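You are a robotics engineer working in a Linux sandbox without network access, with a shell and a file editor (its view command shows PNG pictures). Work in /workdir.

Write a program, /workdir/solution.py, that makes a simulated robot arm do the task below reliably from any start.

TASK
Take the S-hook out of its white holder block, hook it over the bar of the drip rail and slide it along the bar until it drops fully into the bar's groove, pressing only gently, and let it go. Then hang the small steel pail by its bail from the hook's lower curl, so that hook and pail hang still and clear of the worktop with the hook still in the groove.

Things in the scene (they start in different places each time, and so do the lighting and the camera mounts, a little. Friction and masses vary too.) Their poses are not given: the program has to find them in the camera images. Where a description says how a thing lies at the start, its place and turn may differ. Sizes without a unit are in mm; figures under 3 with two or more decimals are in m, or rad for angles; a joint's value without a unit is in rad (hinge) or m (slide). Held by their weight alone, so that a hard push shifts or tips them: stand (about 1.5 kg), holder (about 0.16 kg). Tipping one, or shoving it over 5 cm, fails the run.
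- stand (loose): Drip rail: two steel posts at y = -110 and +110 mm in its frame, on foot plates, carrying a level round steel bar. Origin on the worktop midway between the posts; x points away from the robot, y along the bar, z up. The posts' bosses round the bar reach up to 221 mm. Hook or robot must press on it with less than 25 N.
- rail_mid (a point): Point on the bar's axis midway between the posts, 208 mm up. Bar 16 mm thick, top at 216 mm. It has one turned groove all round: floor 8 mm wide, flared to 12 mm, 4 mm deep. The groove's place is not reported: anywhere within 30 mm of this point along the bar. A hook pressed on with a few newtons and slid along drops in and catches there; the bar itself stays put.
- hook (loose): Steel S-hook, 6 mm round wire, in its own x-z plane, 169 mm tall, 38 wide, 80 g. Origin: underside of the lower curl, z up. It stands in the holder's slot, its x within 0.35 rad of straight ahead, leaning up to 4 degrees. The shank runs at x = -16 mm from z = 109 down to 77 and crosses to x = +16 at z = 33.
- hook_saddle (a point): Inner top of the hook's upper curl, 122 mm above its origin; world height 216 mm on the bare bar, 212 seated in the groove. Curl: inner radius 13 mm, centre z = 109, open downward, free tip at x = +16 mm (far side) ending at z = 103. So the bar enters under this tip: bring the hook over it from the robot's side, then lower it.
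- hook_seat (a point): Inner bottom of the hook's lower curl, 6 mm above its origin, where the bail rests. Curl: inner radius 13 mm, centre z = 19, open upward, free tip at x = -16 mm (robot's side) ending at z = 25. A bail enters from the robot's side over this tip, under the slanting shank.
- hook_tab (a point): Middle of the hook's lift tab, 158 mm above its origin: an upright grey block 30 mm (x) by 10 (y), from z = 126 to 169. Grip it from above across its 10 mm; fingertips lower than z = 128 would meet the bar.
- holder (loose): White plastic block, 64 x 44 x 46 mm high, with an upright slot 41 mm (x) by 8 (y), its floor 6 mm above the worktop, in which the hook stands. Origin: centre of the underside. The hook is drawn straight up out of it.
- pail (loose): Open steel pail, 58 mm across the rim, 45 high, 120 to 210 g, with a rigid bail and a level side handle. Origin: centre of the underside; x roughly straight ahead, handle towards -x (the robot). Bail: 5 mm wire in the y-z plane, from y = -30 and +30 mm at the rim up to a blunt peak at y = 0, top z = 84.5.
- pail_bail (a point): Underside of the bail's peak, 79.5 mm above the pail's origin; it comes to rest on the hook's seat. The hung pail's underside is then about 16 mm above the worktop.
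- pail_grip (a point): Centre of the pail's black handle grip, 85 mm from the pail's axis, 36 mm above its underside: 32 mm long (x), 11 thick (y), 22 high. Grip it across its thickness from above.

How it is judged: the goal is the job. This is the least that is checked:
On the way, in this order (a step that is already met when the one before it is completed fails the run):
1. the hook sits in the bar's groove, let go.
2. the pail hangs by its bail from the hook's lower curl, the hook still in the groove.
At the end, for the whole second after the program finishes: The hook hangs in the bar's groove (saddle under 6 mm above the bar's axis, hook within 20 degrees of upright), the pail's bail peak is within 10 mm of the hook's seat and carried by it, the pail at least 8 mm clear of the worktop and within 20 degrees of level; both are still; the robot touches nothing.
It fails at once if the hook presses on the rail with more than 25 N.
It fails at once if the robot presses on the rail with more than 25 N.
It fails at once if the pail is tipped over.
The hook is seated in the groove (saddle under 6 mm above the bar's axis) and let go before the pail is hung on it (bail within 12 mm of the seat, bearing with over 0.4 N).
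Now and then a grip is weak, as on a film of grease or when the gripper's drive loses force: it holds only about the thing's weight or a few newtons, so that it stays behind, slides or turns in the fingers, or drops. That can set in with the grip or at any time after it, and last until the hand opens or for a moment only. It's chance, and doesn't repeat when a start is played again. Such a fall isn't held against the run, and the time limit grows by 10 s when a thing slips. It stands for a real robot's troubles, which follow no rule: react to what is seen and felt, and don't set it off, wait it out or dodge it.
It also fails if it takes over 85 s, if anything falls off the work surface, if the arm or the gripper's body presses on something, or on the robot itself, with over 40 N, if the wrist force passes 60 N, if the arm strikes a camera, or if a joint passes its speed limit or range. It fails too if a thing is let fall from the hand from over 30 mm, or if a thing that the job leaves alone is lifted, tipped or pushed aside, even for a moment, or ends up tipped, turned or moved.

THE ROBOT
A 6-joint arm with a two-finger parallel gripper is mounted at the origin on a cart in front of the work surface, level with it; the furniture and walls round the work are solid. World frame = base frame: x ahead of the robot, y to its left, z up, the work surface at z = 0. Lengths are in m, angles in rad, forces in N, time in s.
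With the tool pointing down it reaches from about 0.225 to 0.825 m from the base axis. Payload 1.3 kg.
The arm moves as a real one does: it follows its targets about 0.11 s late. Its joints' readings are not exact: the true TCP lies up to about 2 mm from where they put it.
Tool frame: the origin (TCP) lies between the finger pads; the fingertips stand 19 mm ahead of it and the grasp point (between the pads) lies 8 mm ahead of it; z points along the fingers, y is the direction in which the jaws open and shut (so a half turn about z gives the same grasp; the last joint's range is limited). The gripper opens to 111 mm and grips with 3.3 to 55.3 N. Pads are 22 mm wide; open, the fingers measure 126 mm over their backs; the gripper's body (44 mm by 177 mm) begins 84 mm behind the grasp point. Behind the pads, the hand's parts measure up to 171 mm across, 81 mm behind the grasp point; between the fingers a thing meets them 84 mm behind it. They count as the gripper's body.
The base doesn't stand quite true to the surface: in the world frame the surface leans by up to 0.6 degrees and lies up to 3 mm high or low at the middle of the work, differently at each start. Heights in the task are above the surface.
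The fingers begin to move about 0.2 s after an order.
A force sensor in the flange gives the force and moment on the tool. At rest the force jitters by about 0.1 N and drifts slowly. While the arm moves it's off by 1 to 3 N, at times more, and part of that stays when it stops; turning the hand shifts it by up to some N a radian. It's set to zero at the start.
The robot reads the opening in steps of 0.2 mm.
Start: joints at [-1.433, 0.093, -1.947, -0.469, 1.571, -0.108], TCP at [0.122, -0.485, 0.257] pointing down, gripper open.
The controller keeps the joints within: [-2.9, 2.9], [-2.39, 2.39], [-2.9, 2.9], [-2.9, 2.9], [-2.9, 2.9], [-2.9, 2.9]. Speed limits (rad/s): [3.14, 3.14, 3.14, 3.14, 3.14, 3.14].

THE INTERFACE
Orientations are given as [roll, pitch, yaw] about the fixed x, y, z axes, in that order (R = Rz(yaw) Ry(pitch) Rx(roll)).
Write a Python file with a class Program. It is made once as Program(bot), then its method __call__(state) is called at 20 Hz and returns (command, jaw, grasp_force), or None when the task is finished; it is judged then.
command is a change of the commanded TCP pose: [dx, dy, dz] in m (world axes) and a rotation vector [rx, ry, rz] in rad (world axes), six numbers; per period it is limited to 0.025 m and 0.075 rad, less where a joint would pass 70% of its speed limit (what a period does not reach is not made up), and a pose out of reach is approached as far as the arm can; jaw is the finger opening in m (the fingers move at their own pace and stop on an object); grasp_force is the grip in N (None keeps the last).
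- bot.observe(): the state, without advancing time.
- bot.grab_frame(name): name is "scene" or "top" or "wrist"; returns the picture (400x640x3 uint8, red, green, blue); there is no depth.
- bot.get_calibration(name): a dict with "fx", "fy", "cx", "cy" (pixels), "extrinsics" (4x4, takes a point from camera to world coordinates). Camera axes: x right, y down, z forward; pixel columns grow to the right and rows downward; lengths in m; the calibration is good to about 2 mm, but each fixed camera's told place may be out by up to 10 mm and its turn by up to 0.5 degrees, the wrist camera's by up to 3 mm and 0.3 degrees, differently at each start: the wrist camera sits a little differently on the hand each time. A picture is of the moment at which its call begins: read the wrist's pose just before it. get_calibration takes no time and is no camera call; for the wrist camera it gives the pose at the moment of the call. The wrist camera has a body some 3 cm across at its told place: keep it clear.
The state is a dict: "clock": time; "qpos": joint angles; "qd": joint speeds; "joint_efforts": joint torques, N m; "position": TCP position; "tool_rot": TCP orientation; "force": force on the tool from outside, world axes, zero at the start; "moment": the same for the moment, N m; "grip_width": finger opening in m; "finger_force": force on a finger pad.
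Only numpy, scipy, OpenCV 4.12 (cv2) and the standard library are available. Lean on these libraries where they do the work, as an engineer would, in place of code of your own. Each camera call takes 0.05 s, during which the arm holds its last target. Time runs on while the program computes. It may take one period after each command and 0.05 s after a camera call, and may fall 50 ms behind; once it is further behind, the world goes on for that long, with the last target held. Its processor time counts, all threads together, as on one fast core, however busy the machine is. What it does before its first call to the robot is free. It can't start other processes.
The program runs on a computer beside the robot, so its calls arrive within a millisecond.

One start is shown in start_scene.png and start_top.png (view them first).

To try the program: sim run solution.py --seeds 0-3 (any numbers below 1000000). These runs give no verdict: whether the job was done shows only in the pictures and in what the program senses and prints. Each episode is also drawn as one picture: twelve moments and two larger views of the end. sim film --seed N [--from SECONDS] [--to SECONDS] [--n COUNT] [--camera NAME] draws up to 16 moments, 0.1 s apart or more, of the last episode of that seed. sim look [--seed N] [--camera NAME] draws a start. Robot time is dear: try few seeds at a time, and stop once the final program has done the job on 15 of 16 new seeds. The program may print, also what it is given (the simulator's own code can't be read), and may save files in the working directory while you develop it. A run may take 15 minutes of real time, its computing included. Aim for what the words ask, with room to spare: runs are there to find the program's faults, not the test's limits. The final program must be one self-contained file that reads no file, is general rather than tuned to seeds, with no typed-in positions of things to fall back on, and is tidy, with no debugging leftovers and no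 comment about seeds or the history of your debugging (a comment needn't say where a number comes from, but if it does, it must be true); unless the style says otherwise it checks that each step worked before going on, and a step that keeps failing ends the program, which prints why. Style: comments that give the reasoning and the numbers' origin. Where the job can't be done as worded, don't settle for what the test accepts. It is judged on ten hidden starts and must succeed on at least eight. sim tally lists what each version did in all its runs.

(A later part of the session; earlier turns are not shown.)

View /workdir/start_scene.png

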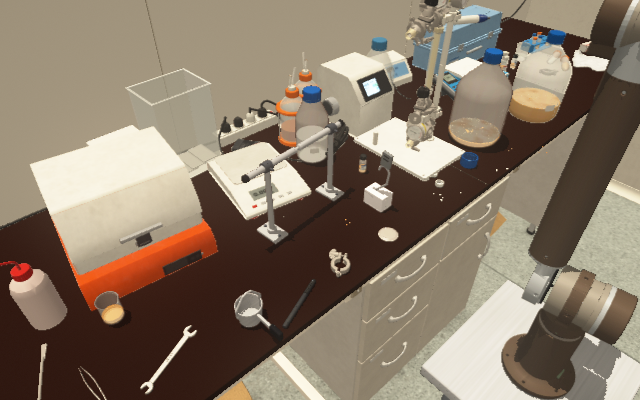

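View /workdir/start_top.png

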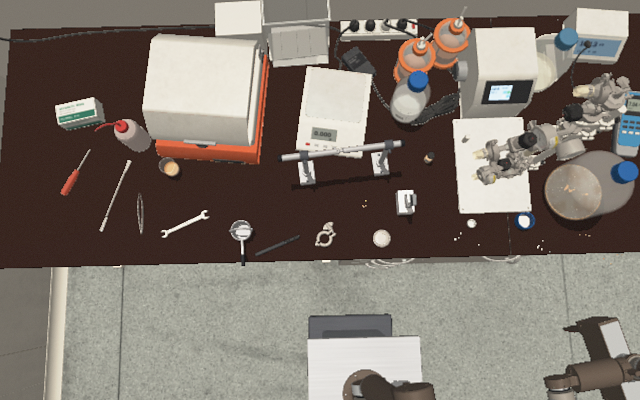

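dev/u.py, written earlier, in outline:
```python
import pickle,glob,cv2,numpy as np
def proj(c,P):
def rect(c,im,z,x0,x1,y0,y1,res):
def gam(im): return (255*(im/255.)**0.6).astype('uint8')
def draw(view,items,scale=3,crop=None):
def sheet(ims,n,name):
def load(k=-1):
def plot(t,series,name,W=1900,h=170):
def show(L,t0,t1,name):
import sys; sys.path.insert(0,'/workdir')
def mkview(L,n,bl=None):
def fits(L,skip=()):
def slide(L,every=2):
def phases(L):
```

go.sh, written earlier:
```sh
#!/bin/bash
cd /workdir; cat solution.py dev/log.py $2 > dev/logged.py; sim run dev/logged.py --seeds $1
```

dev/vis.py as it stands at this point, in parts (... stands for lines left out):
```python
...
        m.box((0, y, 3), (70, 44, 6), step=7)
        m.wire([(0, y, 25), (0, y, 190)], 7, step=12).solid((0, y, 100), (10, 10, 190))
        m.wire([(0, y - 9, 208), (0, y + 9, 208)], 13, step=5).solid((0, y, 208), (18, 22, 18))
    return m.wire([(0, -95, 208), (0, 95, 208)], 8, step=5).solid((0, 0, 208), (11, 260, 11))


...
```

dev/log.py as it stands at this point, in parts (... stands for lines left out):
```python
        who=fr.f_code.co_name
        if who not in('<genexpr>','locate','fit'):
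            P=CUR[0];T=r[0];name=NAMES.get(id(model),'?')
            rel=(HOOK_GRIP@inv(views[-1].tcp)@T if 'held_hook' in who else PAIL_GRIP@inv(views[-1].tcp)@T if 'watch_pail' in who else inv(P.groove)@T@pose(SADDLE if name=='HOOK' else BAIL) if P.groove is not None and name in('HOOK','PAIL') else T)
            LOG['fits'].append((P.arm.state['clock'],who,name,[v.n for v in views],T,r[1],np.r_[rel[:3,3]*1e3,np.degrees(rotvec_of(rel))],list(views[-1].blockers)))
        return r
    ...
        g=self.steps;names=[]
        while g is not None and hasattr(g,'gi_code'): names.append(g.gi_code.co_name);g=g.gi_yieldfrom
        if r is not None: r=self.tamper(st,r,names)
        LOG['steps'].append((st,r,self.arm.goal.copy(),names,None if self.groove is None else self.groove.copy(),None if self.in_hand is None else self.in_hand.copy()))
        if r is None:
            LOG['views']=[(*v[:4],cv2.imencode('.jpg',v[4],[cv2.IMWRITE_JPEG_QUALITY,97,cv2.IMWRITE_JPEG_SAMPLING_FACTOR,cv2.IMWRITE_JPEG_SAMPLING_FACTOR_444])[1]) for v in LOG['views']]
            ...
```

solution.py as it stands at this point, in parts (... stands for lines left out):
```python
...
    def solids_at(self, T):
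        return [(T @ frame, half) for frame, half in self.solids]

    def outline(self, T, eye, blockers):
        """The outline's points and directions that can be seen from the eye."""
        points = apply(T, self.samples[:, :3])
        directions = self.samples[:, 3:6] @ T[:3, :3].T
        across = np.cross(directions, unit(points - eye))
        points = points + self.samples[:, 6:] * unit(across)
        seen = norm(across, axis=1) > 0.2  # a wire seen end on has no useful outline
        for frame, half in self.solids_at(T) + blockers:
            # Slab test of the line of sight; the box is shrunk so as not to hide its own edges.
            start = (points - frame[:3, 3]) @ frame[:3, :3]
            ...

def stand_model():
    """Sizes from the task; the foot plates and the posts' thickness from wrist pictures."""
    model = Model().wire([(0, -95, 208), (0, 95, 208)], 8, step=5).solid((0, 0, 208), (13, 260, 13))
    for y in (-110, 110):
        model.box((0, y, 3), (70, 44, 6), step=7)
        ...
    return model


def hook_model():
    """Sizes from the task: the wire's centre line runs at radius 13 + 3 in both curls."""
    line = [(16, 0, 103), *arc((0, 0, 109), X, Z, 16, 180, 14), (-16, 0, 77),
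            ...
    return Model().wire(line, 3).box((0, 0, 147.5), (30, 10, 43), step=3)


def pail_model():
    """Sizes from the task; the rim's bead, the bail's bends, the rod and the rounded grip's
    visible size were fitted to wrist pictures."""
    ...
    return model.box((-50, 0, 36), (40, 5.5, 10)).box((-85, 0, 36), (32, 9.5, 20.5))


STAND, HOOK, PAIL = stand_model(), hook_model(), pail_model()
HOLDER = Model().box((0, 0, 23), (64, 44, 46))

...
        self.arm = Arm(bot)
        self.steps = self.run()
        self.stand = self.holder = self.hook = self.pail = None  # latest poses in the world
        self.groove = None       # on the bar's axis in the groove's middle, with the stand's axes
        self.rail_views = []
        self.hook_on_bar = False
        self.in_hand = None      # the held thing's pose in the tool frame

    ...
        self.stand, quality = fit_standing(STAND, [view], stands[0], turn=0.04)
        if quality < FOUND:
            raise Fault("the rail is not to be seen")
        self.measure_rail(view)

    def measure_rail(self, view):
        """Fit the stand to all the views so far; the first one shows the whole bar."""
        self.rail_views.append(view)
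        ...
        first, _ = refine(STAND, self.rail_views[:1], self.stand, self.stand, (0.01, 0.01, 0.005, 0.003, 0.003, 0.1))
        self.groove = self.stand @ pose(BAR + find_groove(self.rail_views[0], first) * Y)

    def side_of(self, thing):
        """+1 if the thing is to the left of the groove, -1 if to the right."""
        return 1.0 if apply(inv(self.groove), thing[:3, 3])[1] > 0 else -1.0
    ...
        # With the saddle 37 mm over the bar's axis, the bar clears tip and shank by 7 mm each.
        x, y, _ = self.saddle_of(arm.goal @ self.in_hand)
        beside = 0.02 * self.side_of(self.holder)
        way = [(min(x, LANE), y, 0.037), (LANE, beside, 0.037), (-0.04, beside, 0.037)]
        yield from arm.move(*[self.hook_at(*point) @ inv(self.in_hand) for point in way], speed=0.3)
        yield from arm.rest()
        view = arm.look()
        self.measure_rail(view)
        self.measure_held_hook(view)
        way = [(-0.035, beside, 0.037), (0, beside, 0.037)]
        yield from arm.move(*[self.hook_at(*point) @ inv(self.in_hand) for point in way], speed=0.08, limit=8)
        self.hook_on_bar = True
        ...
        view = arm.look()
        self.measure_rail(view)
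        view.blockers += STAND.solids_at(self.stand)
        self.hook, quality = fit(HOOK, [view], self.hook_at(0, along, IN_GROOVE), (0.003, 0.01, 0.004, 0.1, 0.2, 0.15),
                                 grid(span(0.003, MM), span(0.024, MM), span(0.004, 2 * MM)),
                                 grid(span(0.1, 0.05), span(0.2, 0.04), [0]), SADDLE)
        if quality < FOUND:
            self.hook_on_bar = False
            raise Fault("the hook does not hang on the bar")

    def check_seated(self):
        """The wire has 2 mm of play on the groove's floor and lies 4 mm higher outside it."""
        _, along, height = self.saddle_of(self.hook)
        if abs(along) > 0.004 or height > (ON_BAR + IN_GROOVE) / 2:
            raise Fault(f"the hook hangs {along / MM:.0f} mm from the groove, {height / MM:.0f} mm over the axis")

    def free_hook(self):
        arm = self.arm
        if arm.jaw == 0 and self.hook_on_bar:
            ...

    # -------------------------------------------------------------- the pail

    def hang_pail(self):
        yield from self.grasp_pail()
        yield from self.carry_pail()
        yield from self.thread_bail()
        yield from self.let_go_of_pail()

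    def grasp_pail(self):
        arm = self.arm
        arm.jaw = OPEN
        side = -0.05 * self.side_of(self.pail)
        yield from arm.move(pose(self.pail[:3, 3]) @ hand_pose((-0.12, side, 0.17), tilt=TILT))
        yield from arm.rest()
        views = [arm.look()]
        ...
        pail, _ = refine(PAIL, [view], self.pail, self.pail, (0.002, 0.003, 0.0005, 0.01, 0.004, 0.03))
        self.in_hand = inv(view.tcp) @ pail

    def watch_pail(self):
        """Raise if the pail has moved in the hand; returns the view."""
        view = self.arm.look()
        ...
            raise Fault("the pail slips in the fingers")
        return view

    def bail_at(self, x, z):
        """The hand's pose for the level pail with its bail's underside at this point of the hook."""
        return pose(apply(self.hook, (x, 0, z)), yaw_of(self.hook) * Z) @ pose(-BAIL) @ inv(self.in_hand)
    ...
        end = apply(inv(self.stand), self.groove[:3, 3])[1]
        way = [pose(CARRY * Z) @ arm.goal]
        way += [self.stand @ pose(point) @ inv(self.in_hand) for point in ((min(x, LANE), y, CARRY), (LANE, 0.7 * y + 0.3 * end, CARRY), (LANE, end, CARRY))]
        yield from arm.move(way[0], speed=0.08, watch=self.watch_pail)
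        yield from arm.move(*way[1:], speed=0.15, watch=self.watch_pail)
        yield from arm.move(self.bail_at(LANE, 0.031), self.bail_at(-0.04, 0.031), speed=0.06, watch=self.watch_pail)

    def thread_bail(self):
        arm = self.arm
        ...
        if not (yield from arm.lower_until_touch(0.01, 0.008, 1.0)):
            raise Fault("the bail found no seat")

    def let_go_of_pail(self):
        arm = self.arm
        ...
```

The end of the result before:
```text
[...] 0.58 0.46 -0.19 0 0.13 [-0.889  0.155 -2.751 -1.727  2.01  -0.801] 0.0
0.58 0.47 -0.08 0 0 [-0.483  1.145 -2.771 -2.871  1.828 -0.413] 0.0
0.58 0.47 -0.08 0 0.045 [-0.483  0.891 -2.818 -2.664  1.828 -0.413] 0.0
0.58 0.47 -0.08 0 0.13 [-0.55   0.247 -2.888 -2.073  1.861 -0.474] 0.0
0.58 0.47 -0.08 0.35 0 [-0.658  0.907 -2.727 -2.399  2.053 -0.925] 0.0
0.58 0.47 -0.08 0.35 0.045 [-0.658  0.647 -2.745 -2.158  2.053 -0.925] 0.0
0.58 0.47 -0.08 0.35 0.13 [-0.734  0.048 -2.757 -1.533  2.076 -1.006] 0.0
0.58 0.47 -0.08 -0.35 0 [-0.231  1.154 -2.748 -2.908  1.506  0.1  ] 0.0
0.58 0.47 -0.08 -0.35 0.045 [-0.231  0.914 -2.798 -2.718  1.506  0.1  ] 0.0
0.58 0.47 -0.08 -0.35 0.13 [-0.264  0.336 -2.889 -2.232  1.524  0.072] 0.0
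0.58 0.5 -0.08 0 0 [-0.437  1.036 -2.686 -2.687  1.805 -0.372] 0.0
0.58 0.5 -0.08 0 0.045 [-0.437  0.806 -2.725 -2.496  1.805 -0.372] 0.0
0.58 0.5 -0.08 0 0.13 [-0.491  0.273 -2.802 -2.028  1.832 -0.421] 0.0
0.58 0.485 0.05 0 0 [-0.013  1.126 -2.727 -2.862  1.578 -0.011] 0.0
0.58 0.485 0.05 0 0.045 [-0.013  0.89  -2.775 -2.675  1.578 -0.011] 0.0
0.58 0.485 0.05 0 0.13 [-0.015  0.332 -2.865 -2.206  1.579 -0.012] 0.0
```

```bash
cd /workdir; python3 - <<'E'
s=open('solution.py').read()
def rep(a,b):
    global s
    assert s.count(a)==1,(s.count(a),a)
    s=s.replace(a,b)
def between(a,b,new):
    global s
    i=s.index(a);j=s.index(b,i) if b else len(s)
    s=s[:i]+new+s[j:]
rep('.solid((0, 0, 208), (13, 260, 13))','.solid((0, 0, 208), (11, 260, 11))')
rep('''    def outline(self, T, eye, blockers):
        """The outline's points and directions that can be seen from the eye."""
        points = apply(T, self.samples[:, :3])
        directions = self.samples[:, 3:6] @ T[:3, :3].T
        across = np.cross(directions, unit(points - eye))
        points = points + self.samples[:, 6:] * unit(across)
        seen = norm(across, axis=1) > 0.2  # a wire seen end on has no useful outline
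''','''    def contours(self, T, eye):
        """Points and directions of the edges, and of the wires' sides as seen from the eye."""
        points = apply(T, self.samples[:, :3])
        directions = self.samples[:, 3:6] @ T[:3, :3].T
        across = np.cross(directions, unit(points - eye))
        keep = norm(across, axis=1) > 0.2  # a line seen end on has no useful direction
        return (points + self.samples[:, 6:] * unit(across))[keep], directions[keep]

    def outline(self, T, eye, blockers):
        """The contours, less what the thing itself or the blockers hide."""
        points, directions = self.contours(T, eye)
        seen = np.ones(len(points), bool)
''')
between('def hook_model():','def pail_model','''class HookModel(Model):
    """Sizes from the task. The hook is mostly seen edge on, when only the round ends and bends
    of its wire tell its x and z; so its outline is that of a string of balls."""

    RADIUS = 3 * MM

    def __init__(self):
        super().__init__()
        line = [(16, 0, 103), *arc((0, 0, 109), X, Z, 16, 180, 10), (-16, 0, 77),
                (16, 0, 33), *arc((0, 0, 19), X, Z, 16, -180, 10), (-16, 0, 25)]
        self.wire(line, self.RADIUS / MM)
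        self.corners = np.array(line) * MM
        self.balls = np.vstack([self.corners, self.samples[::2, :3]])
        self.box((0, 0, 147.5), (30, 10, 43), step=3)

    def contours(self, T, eye):
        points, directions = super().contours(T, eye)
        corners = apply(T, self.corners)
        sight = unit(corners - eye)
        u = unit(np.cross(sight, T[:3, 1]))
        v = np.cross(sight, u)
        angles = np.arange(12)[:, None, None] * np.pi / 6
        rims = (corners + self.RADIUS * (np.cos(angles) * u + np.sin(angles) * v)).reshape(-1, 3)
        points = np.vstack([points, rims])
        directions = np.vstack([directions, (np.cos(angles) * v - np.sin(angles) * u).reshape(-1, 3)])
        # A point is on the outline if its line of sight cuts no ball; the rims must clear the
        # other balls altogether, or they would repeat the wire's sides.
        balls = apply(T, self.balls) - eye
        miss = (balls ** 2).sum(1) - (unit(points - eye) @ balls.T) ** 2
        keep = miss.min(1) > (0.93 * self.RADIUS) ** 2
        keep[-len(rims):] = (miss[-len(rims):] < (1.03 * self.RADIUS) ** 2).sum(1) <= 2
        keep &= miss.min(1) > (0.93 * self.RADIUS) ** 2
        return points[keep], directions[keep]


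''')
rep('''        keep = miss.min(1) > (0.93 * self.RADIUS) ** 2
        keep[-len(rims):] = (miss[-len(rims):] < (1.03 * self.RADIUS) ** 2).sum(1) <= 2
        keep &= miss.min(1) > (0.93 * self.RADIUS) ** 2
''','''        keep = miss.min(1) > (0.96 * self.RADIUS) ** 2
''')
rep('''        # A point is on the outline if its line of sight cuts no ball; the rims must clear the
        # other balls altogether, or they would repeat the wire's sides.
''','''        # A point is on the outline if its line of sight cuts no ball.
''')
rep('stand_model(), hook_model(), pail_model()','stand_model(), HookModel(), pail_model()')
rep("        self.rail_views = []\n","        self.groove_y = None     # the groove's place in the stand's frame\n")
rep("        self.groove = None       # on the bar's axis in the groove's middle, with the stand's axes\n","")
between('        self.measure_rail(view)\n\n    def measure_rail','    def side_of','''        self.groove_y = find_groove(view, self.stand)

    def measure_rail(self, view):
        """Fit the stand anew, so that it shares this view's errors with whatever else is in it.

        The posts' spacing gives the distance from one picture.
        """
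        stand, quality = refine(STAND, [view], self.stand, self.stand, (0.005, 0.005, 0.005, 0.002, 0.002, 0.02),
                                BAR / 2, (6, 4, 3, 2, 2, 1.5))
        if quality < FOUND:
            raise Fault("the rail is not where it was")
        self.stand = stand

    @property
    def groove(self):
        """A frame on the bar's axis in the groove's middle, with the stand's axes."""
        return self.stand @ pose(BAR + self.groove_y * Y)

''')
rep("(-0.04, beside, 0.037)]","(-0.05, beside, 0.037)]")
rep("        way = [(-0.035, beside, 0.037), (0, beside, 0.037)]","        way = [(-0.04, beside, 0.037), (0, beside, 0.037)]")
rep('''(0.003, 0.01, 0.004, 0.1, 0.2, 0.15),
                                 grid(span(0.003, MM), span(0.024, MM), span(0.004, 2 * MM)),''','''(0.002, 0.01, 0.0007, 0.1, 0.2, 0.15),
                                 grid(span(0.003, MM), span(0.024, MM), [0, ON_BAR - IN_GROOVE]),''')
between('    def check_seated','    def free_hook','''    def check_seated(self):
        """The wire has 2 mm of play on the groove's floor and cannot rest on its steep flanks."""
        along = self.saddle_of(self.hook)[1]
        if abs(along) > 0.0035:
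            raise Fault(f"the hook hangs {abs(along) / MM:.0f} mm from the groove's middle")

''')
rep("hand_pose((-0.12, side, 0.17), tilt=TILT)","hand_pose((-0.09, side, 0.15), tilt=TILT)")
rep('''        yield from self.let_go_of_pail()

    def grasp_pail''','''        yield from self.let_go_of_pail()
        if not self.pail_hangs():
            raise Fault("the pail does not hang from the hook's seat")

    def grasp_pail''')
rep('''    def hang_pail(self):
''','''    def hang_pail(self):
        if self.pail_hangs():  # it slipped, but into the curl
            return
''')
between('    def bail_at(',None,'''    def bail_at(self, x, z, nose_down=0.0):
        """The hand's pose that puts the bail's underside at this offset from the hook's lower end."""
        upright = pose(apply(self.hook, CURL) - CURL, yaw_of(self.hook) * Z)
        return upright @ pose((x, 0, z), nose_down * Y) @ pose(-BAIL) @ inv(self.in_hand)

    def carry_pail(self):
        arm = self.arm
        x, y, _ = apply(inv(self.stand), self.pail[:3, 3])

        def hand_for(*point):
            return self.stand @ pose(point) @ inv(self.in_hand)

        if x > LANE and abs(y - self.groove_y) < 0.06:
            # Set down under the hook, whose underside is 5 mm over the bail: draw it out low.
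            yield from arm.move(pose((LANE - x) * self.stand[:3, 0] + 0.003 * Z) @ arm.goal, speed=0.06, watch=self.watch_pail)
            x = LANE
        yield from arm.move(pose(CARRY * Z) @ arm.goal, speed=0.08, watch=self.watch_pail)
        way = [(min(x, LANE), y), (LANE, 0.7 * y + 0.3 * self.groove_y), (LANE, self.groove_y)]
        yield from arm.move(*[hand_for(*point, CARRY) for point in way], speed=0.16, watch=self.watch_pail)

    def measure_hanging_hook(self, view):
        """From the pail's height only the lower curl shows; the saddle's height is the groove's."""
        self.measure_rail(view)
        expected = pose(apply(self.groove, (0, self.saddle_of(self.hook)[1], IN_GROOVE)) - apply(self.hook, SADDLE)) @ self.hook
        self.hook, quality = fit(HOOK, [view], expected, (0.001, 0.001, 0.0002, 0.03, 0.05, 0.03),
                                 turns=grid(span(0.045, 0.015), span(0.075, 0.015), [0]), pivot=SADDLE)
        if quality < 0.75 * FOUND:
            raise Fault("the hook's lower curl is not to be seen")

    def thread_bail(self):
        """The bail must pass over the tip (top at z = 28) and the far rim under the curl (z = 0).

        Level, the rim is only 34 mm below the bail; 12 degrees nose down make that 39, which
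        leaves 5 mm to each. The pass is straight, so that no joint reverses and sticks in it.
        """
        arm = self.arm
        nose_down, height = 0.21, 0.0335
        yield from arm.move(self.bail_at(LANE, height, nose_down), speed=0.08, watch=self.watch_pail)
        for x in (-0.038, 0.0):
            yield from arm.settle()
            self.measure_hanging_hook(self.watch_pail())
            yield from arm.move(self.bail_at(x, height, nose_down), speed=0.035, limit=6, watch=self.watch_pail)
        yield from arm.move(self.bail_at(0, SEAT[2] + 0.006), speed=0.04, limit=6, watch=self.watch_pail)
        yield from arm.rest()
        if not (yield from arm.lower_until_touch(0.011, 0.008, 0.9)):
            raise Fault("the bail found no seat")

    def let_go_of_pail(self):
        """Open, draw back along the fingers, and measure the pail from two places."""
        arm = self.arm
        rough = arm.tcp @ self.in_hand
        rough = pose(rough[:3, 3], yaw_of(rough) * Z)
        yield from arm.open()
        yield from arm.move(arm.goal @ pose(-0.07 * Z), speed=0.12)
        yield from arm.rest()
        views = [arm.look()]
        yield from arm.move(pose(0.06 * self.side_of(rough @ pose(-0.01 * Y)) * -self.stand[:3, 1]) @ arm.goal, speed=0.2)
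        yield from arm.rest()
        views.append(arm.look())
        self.measure_rail(views[-1])
        self.pail, quality = fit(PAIL, views, rough, (0.02, 0.02, 0.02, 0.1, 0.2, 0.3),
                                 grid(span(0.024, 2 * MM), span(0.012, 2 * MM), span(0.018, 3 * MM)),
                                 grid([0], span(0.1, 0.1), span(0.3, 0.06)), BAIL)
        if quality < 0.75 * FOUND:
            raise Fault("the pail is not to be seen where it was let go")

    def pail_hangs(self):
        """Only the hook's seat can hold the bail here, 16 mm higher than when the pail stands."""
        off = apply(inv(self.hook_at(0, 0, IN_GROOVE)) @ self.pail, BAIL) - SEAT
        return norm(off[:2]) < 0.012 and abs(off[2]) < 0.007 and lean_of(self.pail) < 0.25

    def free_pail(self):
        """Set the pail down level, in the curl or on the worktop, before the hand opens."""
        arm = self.arm
        if arm.jaw > 0:
            return
        pail = inv(self.stand) @ arm.tcp @ self.in_hand
        x, y, z = apply(inv(self.hook) @ arm.tcp @ self.in_hand, BAIL)
        in_curl = x > -0.012 and abs(y) < 0.02 and z > 0.003
        below = self.stand @ pose(apply(pail, BAIL) * (1, 1, 0), yaw_of(pail) * Z) @ inv(self.in_hand)
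        for grip in (FIRM, 0.0):
            # If it has turned and meets something early, the lightest grip lets it turn back.
            arm.grip = grip
            try:
                yield from arm.move(self.bail_at(0, SEAT[2]) if in_curl else below, speed=0.04, limit=5)
                break
            except Fault:
                yield from arm.rest()
        yield from arm.rest()
        yield from self.let_go_of_pail()

    def wait_until_still(self):
        """Until the pail has stayed within 0.3 pixels (0.2 mm) for 1.5 s, two of its swings."""
        arm = self.arm
        first, since = None, 0.0
        while arm.state["clock"] < 83:
            view = arm.look()
            picture = np.uint8(np.clip(2 * view.grey, 0, 255))
            pixels = np.float32(view.outline(PAIL, self.pail)[1])
            if first is not None:
                moved, _, _ = cv2.calcOpticalFlowPyrLK(first, picture, pixels, None)
            if first is None or np.median(norm(moved - pixels, axis=1)) > 0.3:
                first, since = picture, arm.state["clock"]
            elif arm.state["clock"] > since + 1.5:
                return
            yield from arm.wait(0.1)
        raise Fault("the pail keeps swinging")
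''')
open('solution.py','w').write(s)
s=open('dev/log.py').read()
s=s.replace("P.groove is not None","P.groove_y is not None").replace("None if self.groove is None","None if self.groove_y is None")
open('dev/log.py','w').write(s)
E
cat >> dev/u.py <<'E'
def thread(L):
    import solution as S
    H=[f for f in L['fits'] if f[1]=='measure_hanging_hook']
    if not H: return
    H=S.inv(H[-1][4])
    o=[]
    for s in L['steps']:
        if 'thread_bail' in s[3]:
            T=S.pose(s[0]['position'],S.Rotation.from_euler('xyz',s[0]['tool_rot']).as_rotvec());o.append(S.apply(H@T@s[5],S.BAIL)*1e3)
    o=np.array(o);print('pass',*[o[np.argmax(o[:,0]>x)] for x in(-30,-21,-16,-8)],'end',o[-1])
E
dev/go.sh 4-7; cd dev; python3 -c "
from u import *
for k in (-4,-3,-2,-1):
  L=load(k);phases(L);fits(L,('watch_pail',));thread(L)
overlay(L,lambda f:f[2]=='HOOK' or f[1]=='let_go_of_pail','../a.png',n=5,crop=(384,480))"
```

View /workdir/a.png

```text
seed 4: ran (70.54 s, 1.74 s of it while the program computed)
  peaks (forces smoothed over 0.04 s; joint_speed as a share of its limit): {'wrist_N': 6.67, 'joint_speed': 0.45}
  printed:
    27.6 s, trying to hang the pail: the hook's lower curl is not to be seen.
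    39.4 s, trying to hang the pail: the hook's lower curl is not to be seen.
    51.7 s, trying to hang the pail: the hook's lower curl is not to be seen.
    63.8 s, trying to hang the pail: the hook's lower curl is not to be seen.
    Stopped: could not hang the pail in 4 tries.
    log 9453.27
seed 5: ran (70.75 s, 1.55 s of it while the program computed)
  peaks (forces smoothed over 0.04 s; joint_speed as a share of its limit): {'wrist_N': 3.72, 'joint_speed': 0.46}
  printed:
    27.5 s, trying to hang the pail: the hook's lower curl is not to be seen.
    39.4 s, trying to hang the pail: the hook's lower curl is not to be seen.
    52.1 s, trying to hang the pail: the hook's lower curl is not to be seen.
    64.3 s, trying to hang the pail: the hook's lower curl is not to be seen.
    Stopped: could not hang the pail in 4 tries.
    log 9446.25
seed 6: ran (14.96 s, 1.31 s of it while the program computed)
  peaks (forces smoothed over 0.04 s; joint_speed as a share of its limit): {'wrist_N': 2.8, 'joint_speed': 0.33}
  printed:
    9.9 s, trying to seat the hook: the hook slides in the fingers.
    12.0 s, trying to seat the hook: the hook is not in its holder.
    12.8 s, trying to seat the hook: the hook is not in its holder.
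    13.5 s, trying to seat the hook: the hook is not in its holder.
    Stopped: could not seat the hook in 4 tries.
    log 9325.71
seed 7: ran (69.12 s, 1.42 s of it while the program computed)
  peaks (forces smoothed over 0.04 s; joint_speed as a share of its limit): {'wrist_N': 8.77, 'joint_speed': 0.46}
  printed:
    26.4 s, trying to hang the pail: the hook's lower curl is not to be seen.
    38.1 s, trying to hang the pail: the hook's lower curl is not to be seen.
    50.9 s, trying to hang the pail: the hook's lower curl is not to be seen.
    62.8 s, trying to hang the pail: the hook's lower curl is not to be seen.
    Stopped: could not hang the pail in 4 tries.
    log 9473.04
seed 4 drawn, picture: /workdir/pics/film_32_4.png
seed 5 drawn, picture: /workdir/pics/film_32_5.png
seed 6 drawn, picture: /workdir/pics/film_32_6.png
seed 7 drawn, picture: /workdir/pics/film_32_7.png
4 run
0.0 survey | 4.2 find_hook_in_holder | 5.5 grasp_hook | 8.4 draw_hook | 9.9 free_hook | 11.0 find_hook_in_holder | 13.5 
  4.2 survey               STAND  [2]            q=0.79 [617.8  28.    4.7   0.1   0.4  -1.8]
  5.5 find_hook_in_holder  HOLDER [3]            q=0.73 [457.7 317.1   3.5   0.1  -0.   10. ]
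  5.5 find_hook_in_holder  HOOK   [3]            q=0.65 [-179.6  253.7  -83.5    1.1   -6.2   11.7]
  6.9 grasp_hook           HOOK   [3, 4]         q=0.59 [-179.8  252.8  -82.4    1.1   -6.2   11.6]
  9.2 measure_held_hook    HOOK   [5]            q=0.62 [-1.2 -0.7 -0.1  0.2  0.2  0. ]
  9.2 measure_held_hook    HOOK   [5]            q=0.68 [-4.5 -0.1 -7.1  0.   0.7  0. ]
 12.0 find_hook_in_holder  HOLDER [6]            q=0.72 [458.3 318.    5.8   0.1  -0.1   8.5]
 12.0 find_hook_in_holder  HOOK   [6]            q=0.16 [-191.   249.5  -83.3    2.8  -12.2    9.9]
 12.8 find_hook_in_holder  HOLDER [7]            q=0.73 [458.3 317.5   7.5   0.2  -0.1   8.4]
 12.8 find_hook_in_holder  HOOK   [7]            q=0.15 [-192.3  248.7  -81.9    3.   -13.     9.6]
 13.5 find_hook_in_holder  HOLDER [8]            q=0.75 [458.1 317.1   8.8   0.3  -0.1   8.5]
 13.5 find_hook_in_holder  HOOK   [8]            q=0.18 [-189.4  243.1  -80.4    6.1  -11.5   10.3]
0.0 survey | 3.8 find_hook_in_holder | 4.9 grasp_hook | 8.4 draw_hook | 9.9 hook_over_bar | 13.6 slide_into_groove | 16.9 let_go_of_hook | 19.1 grasp_pail | 22.8 carry_pail | 25.5 thread_bail | 27.5 free_pail | 32.2 grasp_pail | 36.2 carry_pail | 37.4 thread_bail | 39.4 free_pail | 44.2 grasp_pail | 48.4 carry_pail | 50.0 thread_bail | 52.1 free_pail | 56.8 grasp_pail | 60.6 carry_pail | 62.3 thread_bail | 64.3 free_pail | 69.1 
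  3.8 survey               STAND  [2]            q=0.80 [589.1  85.4  -0.5   0.3   0.   -3.3]
  4.9 find_hook_in_holder  HOLDER [3]            q=0.73 [ 550.6 -196.    -1.6    0.    -0.   -12.5]
  4.9 find_hook_in_holder  HOOK   [3]            q=0.57 [ -34.9 -253.6  -81.    -0.3   -7.2   -8.7]
  6.8 grasp_hook           HOOK   [3, 4]         q=0.57 [ -34.8 -254.3  -82.1    0.2   -7.2   -9.2]
  9.2 measure_held_hook    HOOK   [5]            q=0.62 [ 1.3 -0.4 -0.1  0.3 -0.6  0.2]
  9.2 measure_held_hook    HOOK   [5]            q=0.65 [ 1.5  0.4 -9.6  0.  -2.2  0. ]
 11.6 measure_rail         STAND  [6]            q=0.74 [589.1  85.6  -1.9   0.3   0.   -3.2]
 11.6 measure_held_hook    HOOK   [6]            q=0.81 [-0.3 -0.6 -0.2  0.3  0.1  0.2]
 11.6 measure_held_hook    HOOK   [6]            q=0.82 [-1.  -0.5 -2.4  0.3  0.2  0.2]
 19.1 measure_rail         STAND  [7]            q=0.79 [589.   84.9  -1.2   0.3   0.   -3.3]
 19.1 let_go_of_hook       HOOK   [7]            q=0.71 [ 1.1  0.4  3.9  0.3  1.2 -0.9]
 20.3 grasp_pail           PAIL   [8]            q=0.70 [ -30.3  227.7 -126.2   -0.3   -0.    -3.6]
 21.2 grasp_pail           PAIL   [8, 9]         q=0.64 [ -30.7  227.3 -125.4   -0.3    0.    -3.6]
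 22.8 grasp_pail           PAIL   [10]           q=0.61 [ -30.7  226.7 -125.6   -0.1   -0.    -3.4]
 27.5 measure_rail         STAND  [46]           q=0.70 [589.4  84.7  -0.2   0.3   0.   -3.3]
 27.5 measure_hanging_hook HOOK   [46]           q=0.00 [-0.   0.6  4.  -2.3 -3.  -0.9]
 32.2 measure_rail         STAND  [48]           q=0.66 [588.9  84.8   0.4   0.3   0.   -3.4]
 32.2 let_go_of_pail       PAIL   [47, 48]       q=0.59 [ -68.4    0.6 -128.6    0.1    0.2   -1.1]
 33.5 grasp_pail           PAIL   [49]           q=0.68 [ -68.     1.1 -128.4    0.1    0.1   -0.8]
 34.7 grasp_pail           PAIL   [49, 50]       q=0.65 [ -68.2    0.8 -128.1    0.1    0.2   -1. ]
 36.2 grasp_pail           PAIL   [51]           q=0.61 [ -68.    -0.  -128.3    0.1    0.2   -0.7]
 39.4 measure_rail         STAND  [71]           q=0.74 [589.3  84.7  -0.1   0.3   0.   -3.3]
 39.4 measure_hanging_hook HOOK   [71]           q=0.00 [ 0.   0.7  4.  -4.9 -7.3 -0.9]
 44.2 measure_rail         STAND  [73]           q=0.65 [588.8  84.8   0.5   0.3   0.   -3.4]
 44.2 let_go_of_pail       PAIL   [72, 73]       q=0.60 [ -61.5   -3.3 -128.6   -0.1    0.3   -1.6]
 45.6 grasp_pail           PAIL   [74]           q=0.69 [ -61.6   -2.7 -128.6   -0.1    0.3   -1.4]
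 46.8 grasp_pail           PAIL   [74, 75]       q=0.65 [ -61.1   -3.1 -129.1   -0.     0.2   -1.5]
 48.4 grasp_pail           PAIL   [76]           q=0.61 [ -60.6   -3.4 -129.1   -0.     0.3   -1.2]
 52.1 measure_rail         STAND  [102]          q=0.74 [589.4  84.9  -0.2   0.3   0.   -3.3]
 52.1 measure_hanging_hook HOOK   [102]          q=0.00 [  0.    0.6   4.   -7.6 -11.6  -0.8]
 56.8 measure_rail         STAND  [104]          q=0.65 [588.9  84.9   0.6   0.3   0.   -3.4]
 56.8 let_go_of_pail       PAIL   [103, 104]     q=0.61 [ -54.7   -7.9 -128.8    0.     0.1   -0.7]
 57.8 grasp_pail           PAIL   [105]          q=0.69 [ -54.8   -7.4 -128.9    0.     0.1   -0.5]
 59.0 grasp_pail           PAIL   [105, 106]     q=0.65 [ -54.3   -7.7 -129.     0.1    0.2   -0.7]
 60.6 grasp_pail           PAIL   [107]          q=0.61 [ -53.9   -8.3 -129.1    0.1    0.2   -0.5]
 64.3 measure_rail         STAND  [134]          q=0.75 [589.3  84.8   0.1   0.3   0.   -3.3]
 64.3 measure_hanging_hook HOOK   [134]          q=0.00 [ -0.    0.7   4.  -10.2 -15.9  -0.8]
 69.1 measure_rail         STAND  [136]          q=0.65 [588.8  84.9   0.7   0.4   0.   -3.4]
 69.1 let_go_of_pail       PAIL   [135, 136]     q=0.60 [ -47.2  -13.  -128.8    0.1    0.2   -0.3]
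pass [-92.4  10.3  39.6] [-92.4  10.3  39.6] [-92.4  10.3  39.6] [-92.4  10.3  39.6] end [-68.8  -0.1  51.5]
0.0 survey | 4.0 find_hook_in_holder | 5.1 grasp_hook | 8.1 draw_hook | 9.6 hook_over_bar | 13.5 slide_into_groove | 17.0 let_go_of_hook | 19.2 grasp_pail | 23.0 carry_pail | 26.2 thread_bail | 27.6 free_pail | 32.2 grasp_pail | 36.4 carry_pail | 37.5 thread_bail | 39.4 free_pail | 44.1 grasp_pail | 48.7 carry_pail | 50.2 thread_bail | 51.7 free_pail | 56.5 grasp_pail | 60.6 carry_pail | 62.2 thread_bail | 63.8 free_pail | 68.6 
  4.0 survey               STAND  [2]            q=0.80 [626.4 108.    1.4   0.    0.3  -5.7]
  5.1 find_hook_in_holder  HOLDER [3]            q=0.84 [ 505.1 -143.8    0.8   -0.1    0.    13. ]
  5.1 find_hook_in_holder  HOOK   [3]            q=0.72 [-106.1 -272.1  -81.7    0.9   -5.6   18.3]
  6.4 grasp_hook           HOOK   [3, 4]         q=0.70 [-106.1 -272.3  -82.     0.9   -5.5   17.4]
  8.9 measure_held_hook    HOOK   [5]            q=0.61 [-1.8 -0.5 -0.   0.   0.4  0. ]
  8.9 measure_held_hook    HOOK   [5]            q=0.61 [-4.2  0.4 -5.1  0.   0.6 -0. ]
 11.5 measure_rail         STAND  [6]            q=0.73 [625.8 108.1   0.1   0.    0.4  -5.7]
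 11.5 measure_held_hook    HOOK   [6]            q=0.83 [-0.5  0.4 -0.   0.3 -0.2  0.1]
 11.5 measure_held_hook    HOOK   [6]            q=0.82 [-0.4  0.4 -1.7  0.1 -0.7  0.1]
 19.2 measure_rail         STAND  [7]            q=0.78 [626.4 107.4   1.2   0.    0.4  -5.7]
 19.2 let_go_of_hook       HOOK   [7]            q=0.63 [ 1.6  1.8  3.9 -0.2  2.3 -1.2]
 20.6 grasp_pail           PAIL   [8]            q=0.60 [-177.   257.9 -128.8   -0.    -0.3   10.3]
 21.5 grasp_pail           PAIL   [8, 9]         q=0.60 [-176.9  257.9 -128.3   -0.    -0.2   10.1]
 23.0 grasp_pail           PAIL   [10]           q=0.59 [-176.6  258.  -128.4    0.1   -0.2   10.4]
 27.6 measure_rail         STAND  [51]           q=0.63 [626.2 107.4   1.5   0.    0.4  -5.7]
 27.6 measure_hanging_hook HOOK   [51]           q=0.00 [ 0.   1.8  4.  -2.8 -2.  -1.2]
 32.2 measure_rail         STAND  [53]           q=0.68 [626.7 107.2   1.7   0.    0.4  -5.6]
 32.2 let_go_of_pail       PAIL   [52, 53]       q=0.60 [ -70.5    2.6 -128.1   -0.6    0.2   -1.4]
 33.8 grasp_pail           PAIL   [54]           q=0.69 [ -70.6    2.8 -128.    -0.7    0.2   -1.4]
 34.8 grasp_pail           PAIL   [54, 55]       q=0.65 [ -70.7    2.5 -127.5   -0.6    0.2   -1.4]
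 36.4 grasp_pail           PAIL   [56]           q=0.57 [ -70.3    2.5 -127.8   -0.6    0.1   -1.2]
 39.4 measure_rail         STAND  [76]           q=0.67 [626.3 107.4   1.5   0.1   0.4  -5.7]
 39.4 measure_hanging_hook HOOK   [76]           q=0.00 [-0.   1.8  4.  -5.4 -6.3 -1.1]
 44.1 measure_rail         STAND  [78]           q=0.65 [626.8 107.2   1.7   0.1   0.4  -5.7]
 44.1 let_go_of_pail       PAIL   [77, 78]       q=0.60 [ -64.6    0.2 -128.2   -0.5    0.2   -0.8]
 45.2 grasp_pail           PAIL   [79]           q=0.69 [ -64.5    0.5 -128.3   -0.5    0.3   -0.7]
 46.4 grasp_pail           PAIL   [79, 80]       q=0.66 [ -64.2    0.3 -128.7   -0.5    0.3   -0.8]
 48.7 grasp_pail           PAIL   [81]           q=0.58 [ -63.8    0.2 -128.7   -0.5    0.2   -0.7]
 51.7 measure_rail         STAND  [105]          q=0.70 [626.3 107.3   1.3   0.1   0.4  -5.7]
 51.7 measure_hanging_hook HOOK   [105]          q=0.00 [ -0.    2.    4.   -8.1 -10.5  -1. ]
 56.5 measure_rail         STAND  [107]          q=0.64 [626.9 107.3   1.9   0.1   0.4  -5.7]
 56.5 let_go_of_pail       PAIL   [106, 107]     q=0.60 [ -56.9   -7.  -128.5   -0.5    0.3   -0.9]
 57.7 grasp_pail           PAIL   [108]          q=0.70 [ -56.9   -6.8 -128.5   -0.4    0.3   -0.8]
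 58.9 grasp_pail           PAIL   [108, 109]     q=0.66 [ -56.5   -7.  -129.    -0.4    0.3   -0.8]
 60.6 grasp_pail           PAIL   [110]          q=0.58 [ -56.2   -7.  -129.    -0.3    0.3   -1. ]
 63.8 measure_rail         STAND  [136]          q=0.73 [626.4 107.4   1.4   0.1   0.4  -5.7]
 63.8 measure_hanging_hook HOOK   [136]          q=0.00 [ -0.    1.9   4.  -10.7 -14.8  -1. ]
 68.6 measure_rail         STAND  [138]          q=0.66 [626.6 107.4   1.9   0.1   0.4  -5.6]
 68.6 let_go_of_pail       PAIL   [137, 138]     q=0.60 [ -49.   -12.6 -128.8   -0.2    0.4   -0.6]
pass [-92.2  15.3  35.2] [-92.2  15.3  35.2] [-92.2  15.3  35.2] [-92.2  15.3  35.2] end [-70.3  -0.4  49.2]
0.0 survey | 3.9 find_hook_in_holder | 4.8 grasp_hook | 7.8 draw_hook | 9.3 hook_over_bar | 12.7 slide_into_groove | 15.6 let_go_of_hook | 17.7 grasp_pail | 21.6 carry_pail | 24.5 thread_bail | 26.4 free_pail | 31.1 grasp_pail | 35.0 carry_pail | 36.1 thread_bail | 38.1 free_pail | 43.2 grasp_pail | 47.3 carry_pail | 48.9 thread_bail | 50.9 free_pail | 55.6 grasp_pail | 59.7 carry_pail | 61.4 thread_bail | 62.8 free_pail | 67.5 
  3.9 survey               STAND  [2]            q=0.78 [617.2 110.2   2.9   0.2   0.   -3.9]
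  4.8 find_hook_in_holder  HOLDER [3]            q=0.84 [518.5 276.1   3.5   0.1  -0.   -0.1]
  4.8 find_hook_in_holder  HOOK   [3]            q=0.72 [-119.9  171.   -80.5    0.7   -5.6    3.8]
  6.3 grasp_hook           HOOK   [3, 4]         q=0.69 [-119.9  170.9  -80.4    0.8   -5.5    3.6]
  8.6 measure_held_hook    HOOK   [5]            q=0.76 [-0.1  0.5  0.   0.  -0.2  0.1]
  8.6 measure_held_hook    HOOK   [5]            q=0.77 [-0.7  0.7 -3.3  0.  -0.1  0. ]
 10.7 measure_rail         STAND  [6]            q=0.77 [617.6 110.4   3.6   0.2   0.   -3.7]
 10.7 measure_held_hook    HOOK   [6]            q=0.81 [ 0.4  0.3  0.  -0.  -0.4  0.2]
 10.7 measure_held_hook    HOOK   [6]            q=0.81 [ 1.2  0.1  3.6 -0.  -0.6  0.1]
 17.7 measure_rail         STAND  [7]            q=0.74 [617.  110.5   3.5   0.2   0.   -3.8]
 17.7 let_go_of_hook       HOOK   [7]            q=0.70 [-0.3 -2.3  3.7  0.2 -0.  -0.6]
 18.9 grasp_pail           PAIL   [8]            q=0.69 [ -63.2 -282.5 -130.    -0.2    0.    -3.8]
 20.1 grasp_pail           PAIL   [8, 9]         q=0.65 [ -62.9 -282.6 -129.6   -0.1    0.1   -3.9]
 21.6 grasp_pail           PAIL   [10]           q=0.57 [ -62.5 -282.5 -129.6   -0.2    0.1   -3.8]
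 26.4 measure_rail         STAND  [48]           q=0.68 [618.  110.2   3.6   0.2   0.   -3.9]
 26.4 measure_hanging_hook HOOK   [48]           q=0.00 [ 0.  -2.   4.  -2.4 -4.3 -0.5]
 31.1 measure_rail         STAND  [50]           q=0.70 [618.  110.1   3.5   0.2  -0.   -3.9]
 31.1 let_go_of_pail       PAIL   [49, 50]       q=0.61 [ -69.5   -0.9 -128.2   -0.4    0.1   -0.7]
 32.2 grasp_pail           PAIL   [51]           q=0.68 [ -69.5   -1.  -128.3   -0.4    0.2   -0.5]
 33.5 grasp_pail           PAIL   [51, 52]       q=0.65 [ -69.4   -1.  -128.    -0.4    0.2   -0.7]
 35.0 grasp_pail           PAIL   [53]           q=0.59 [ -68.9   -0.7 -128.2   -0.4    0.2   -0.8]
 38.1 measure_rail         STAND  [74]           q=0.73 [618.  110.2   3.8   0.2  -0.   -3.8]
 38.1 measure_hanging_hook HOOK   [74]           q=0.00 [ 0.  -2.   4.  -5.  -8.6 -0.6]
 43.2 measure_rail         STAND  [76]           q=0.68 [618.  110.2   3.6   0.3  -0.   -3.9]
 43.2 let_go_of_pail       PAIL   [75, 76]       q=0.62 [ -57.7   -7.2 -128.1   -0.4    0.4   -0.8]
 44.4 grasp_pail           PAIL   [77]           q=0.69 [ -57.7   -7.2 -128.3   -0.4    0.4   -0.7]
 45.7 grasp_pail           PAIL   [77, 78]       q=0.66 [ -57.5   -7.2 -128.    -0.4    0.4   -0.7]
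 47.3 grasp_pail           PAIL   [79]           q=0.59 [ -57.2   -7.  -128.2   -0.3    0.3   -0.9]
 50.9 measure_rail         STAND  [105]          q=0.76 [618.  110.1   3.7   0.3  -0.   -3.8]
 50.9 measure_hanging_hook HOOK   [105]          q=0.00 [ -0.   -1.9   4.   -7.7 -12.9  -0.6]
 55.6 measure_rail         STAND  [107]          q=0.69 [617.9 110.2   3.7   0.3  -0.   -3.9]
 55.6 let_go_of_pail       PAIL   [106, 107]     q=0.62 [ -52.1  -10.4 -128.5   -0.4    0.3   -0.4]
 56.8 grasp_pail           PAIL   [108]          q=0.68 [ -52.2  -10.4 -128.6   -0.4    0.3   -0.3]
 58.1 grasp_pail           PAIL   [108, 109]     q=0.65 [ -52.1  -10.4 -128.2   -0.4    0.3   -0.4]
 59.7 grasp_pail           PAIL   [110]          q=0.59 [ -51.7  -10.2 -128.4   -0.3    0.3   -0.5]
 62.8 measure_rail         STAND  [138]          q=0.76 [618.1 110.2   3.6   0.3  -0.   -3.8]
 62.8 measure_hanging_hook HOOK   [138]          q=0.00 [  0.   -1.9   4.  -10.3 -17.1  -0.6]
 67.5 measure_rail         STAND  [140]          q=0.65 [617.8 110.2   3.8   0.3  -0.   -3.9]
 67.5 let_go_of_pail       PAIL   [139, 140]     q=0.62 [ -45.1  -15.1 -128.7   -0.3    0.4    0.1]
pass [-100.3   18.5   40. ] [-100.3   18.5   40. ] [-100.3   18.5   40. ] [-100.3   18.5   40. ] end [-69.4   0.3  52.3]
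```

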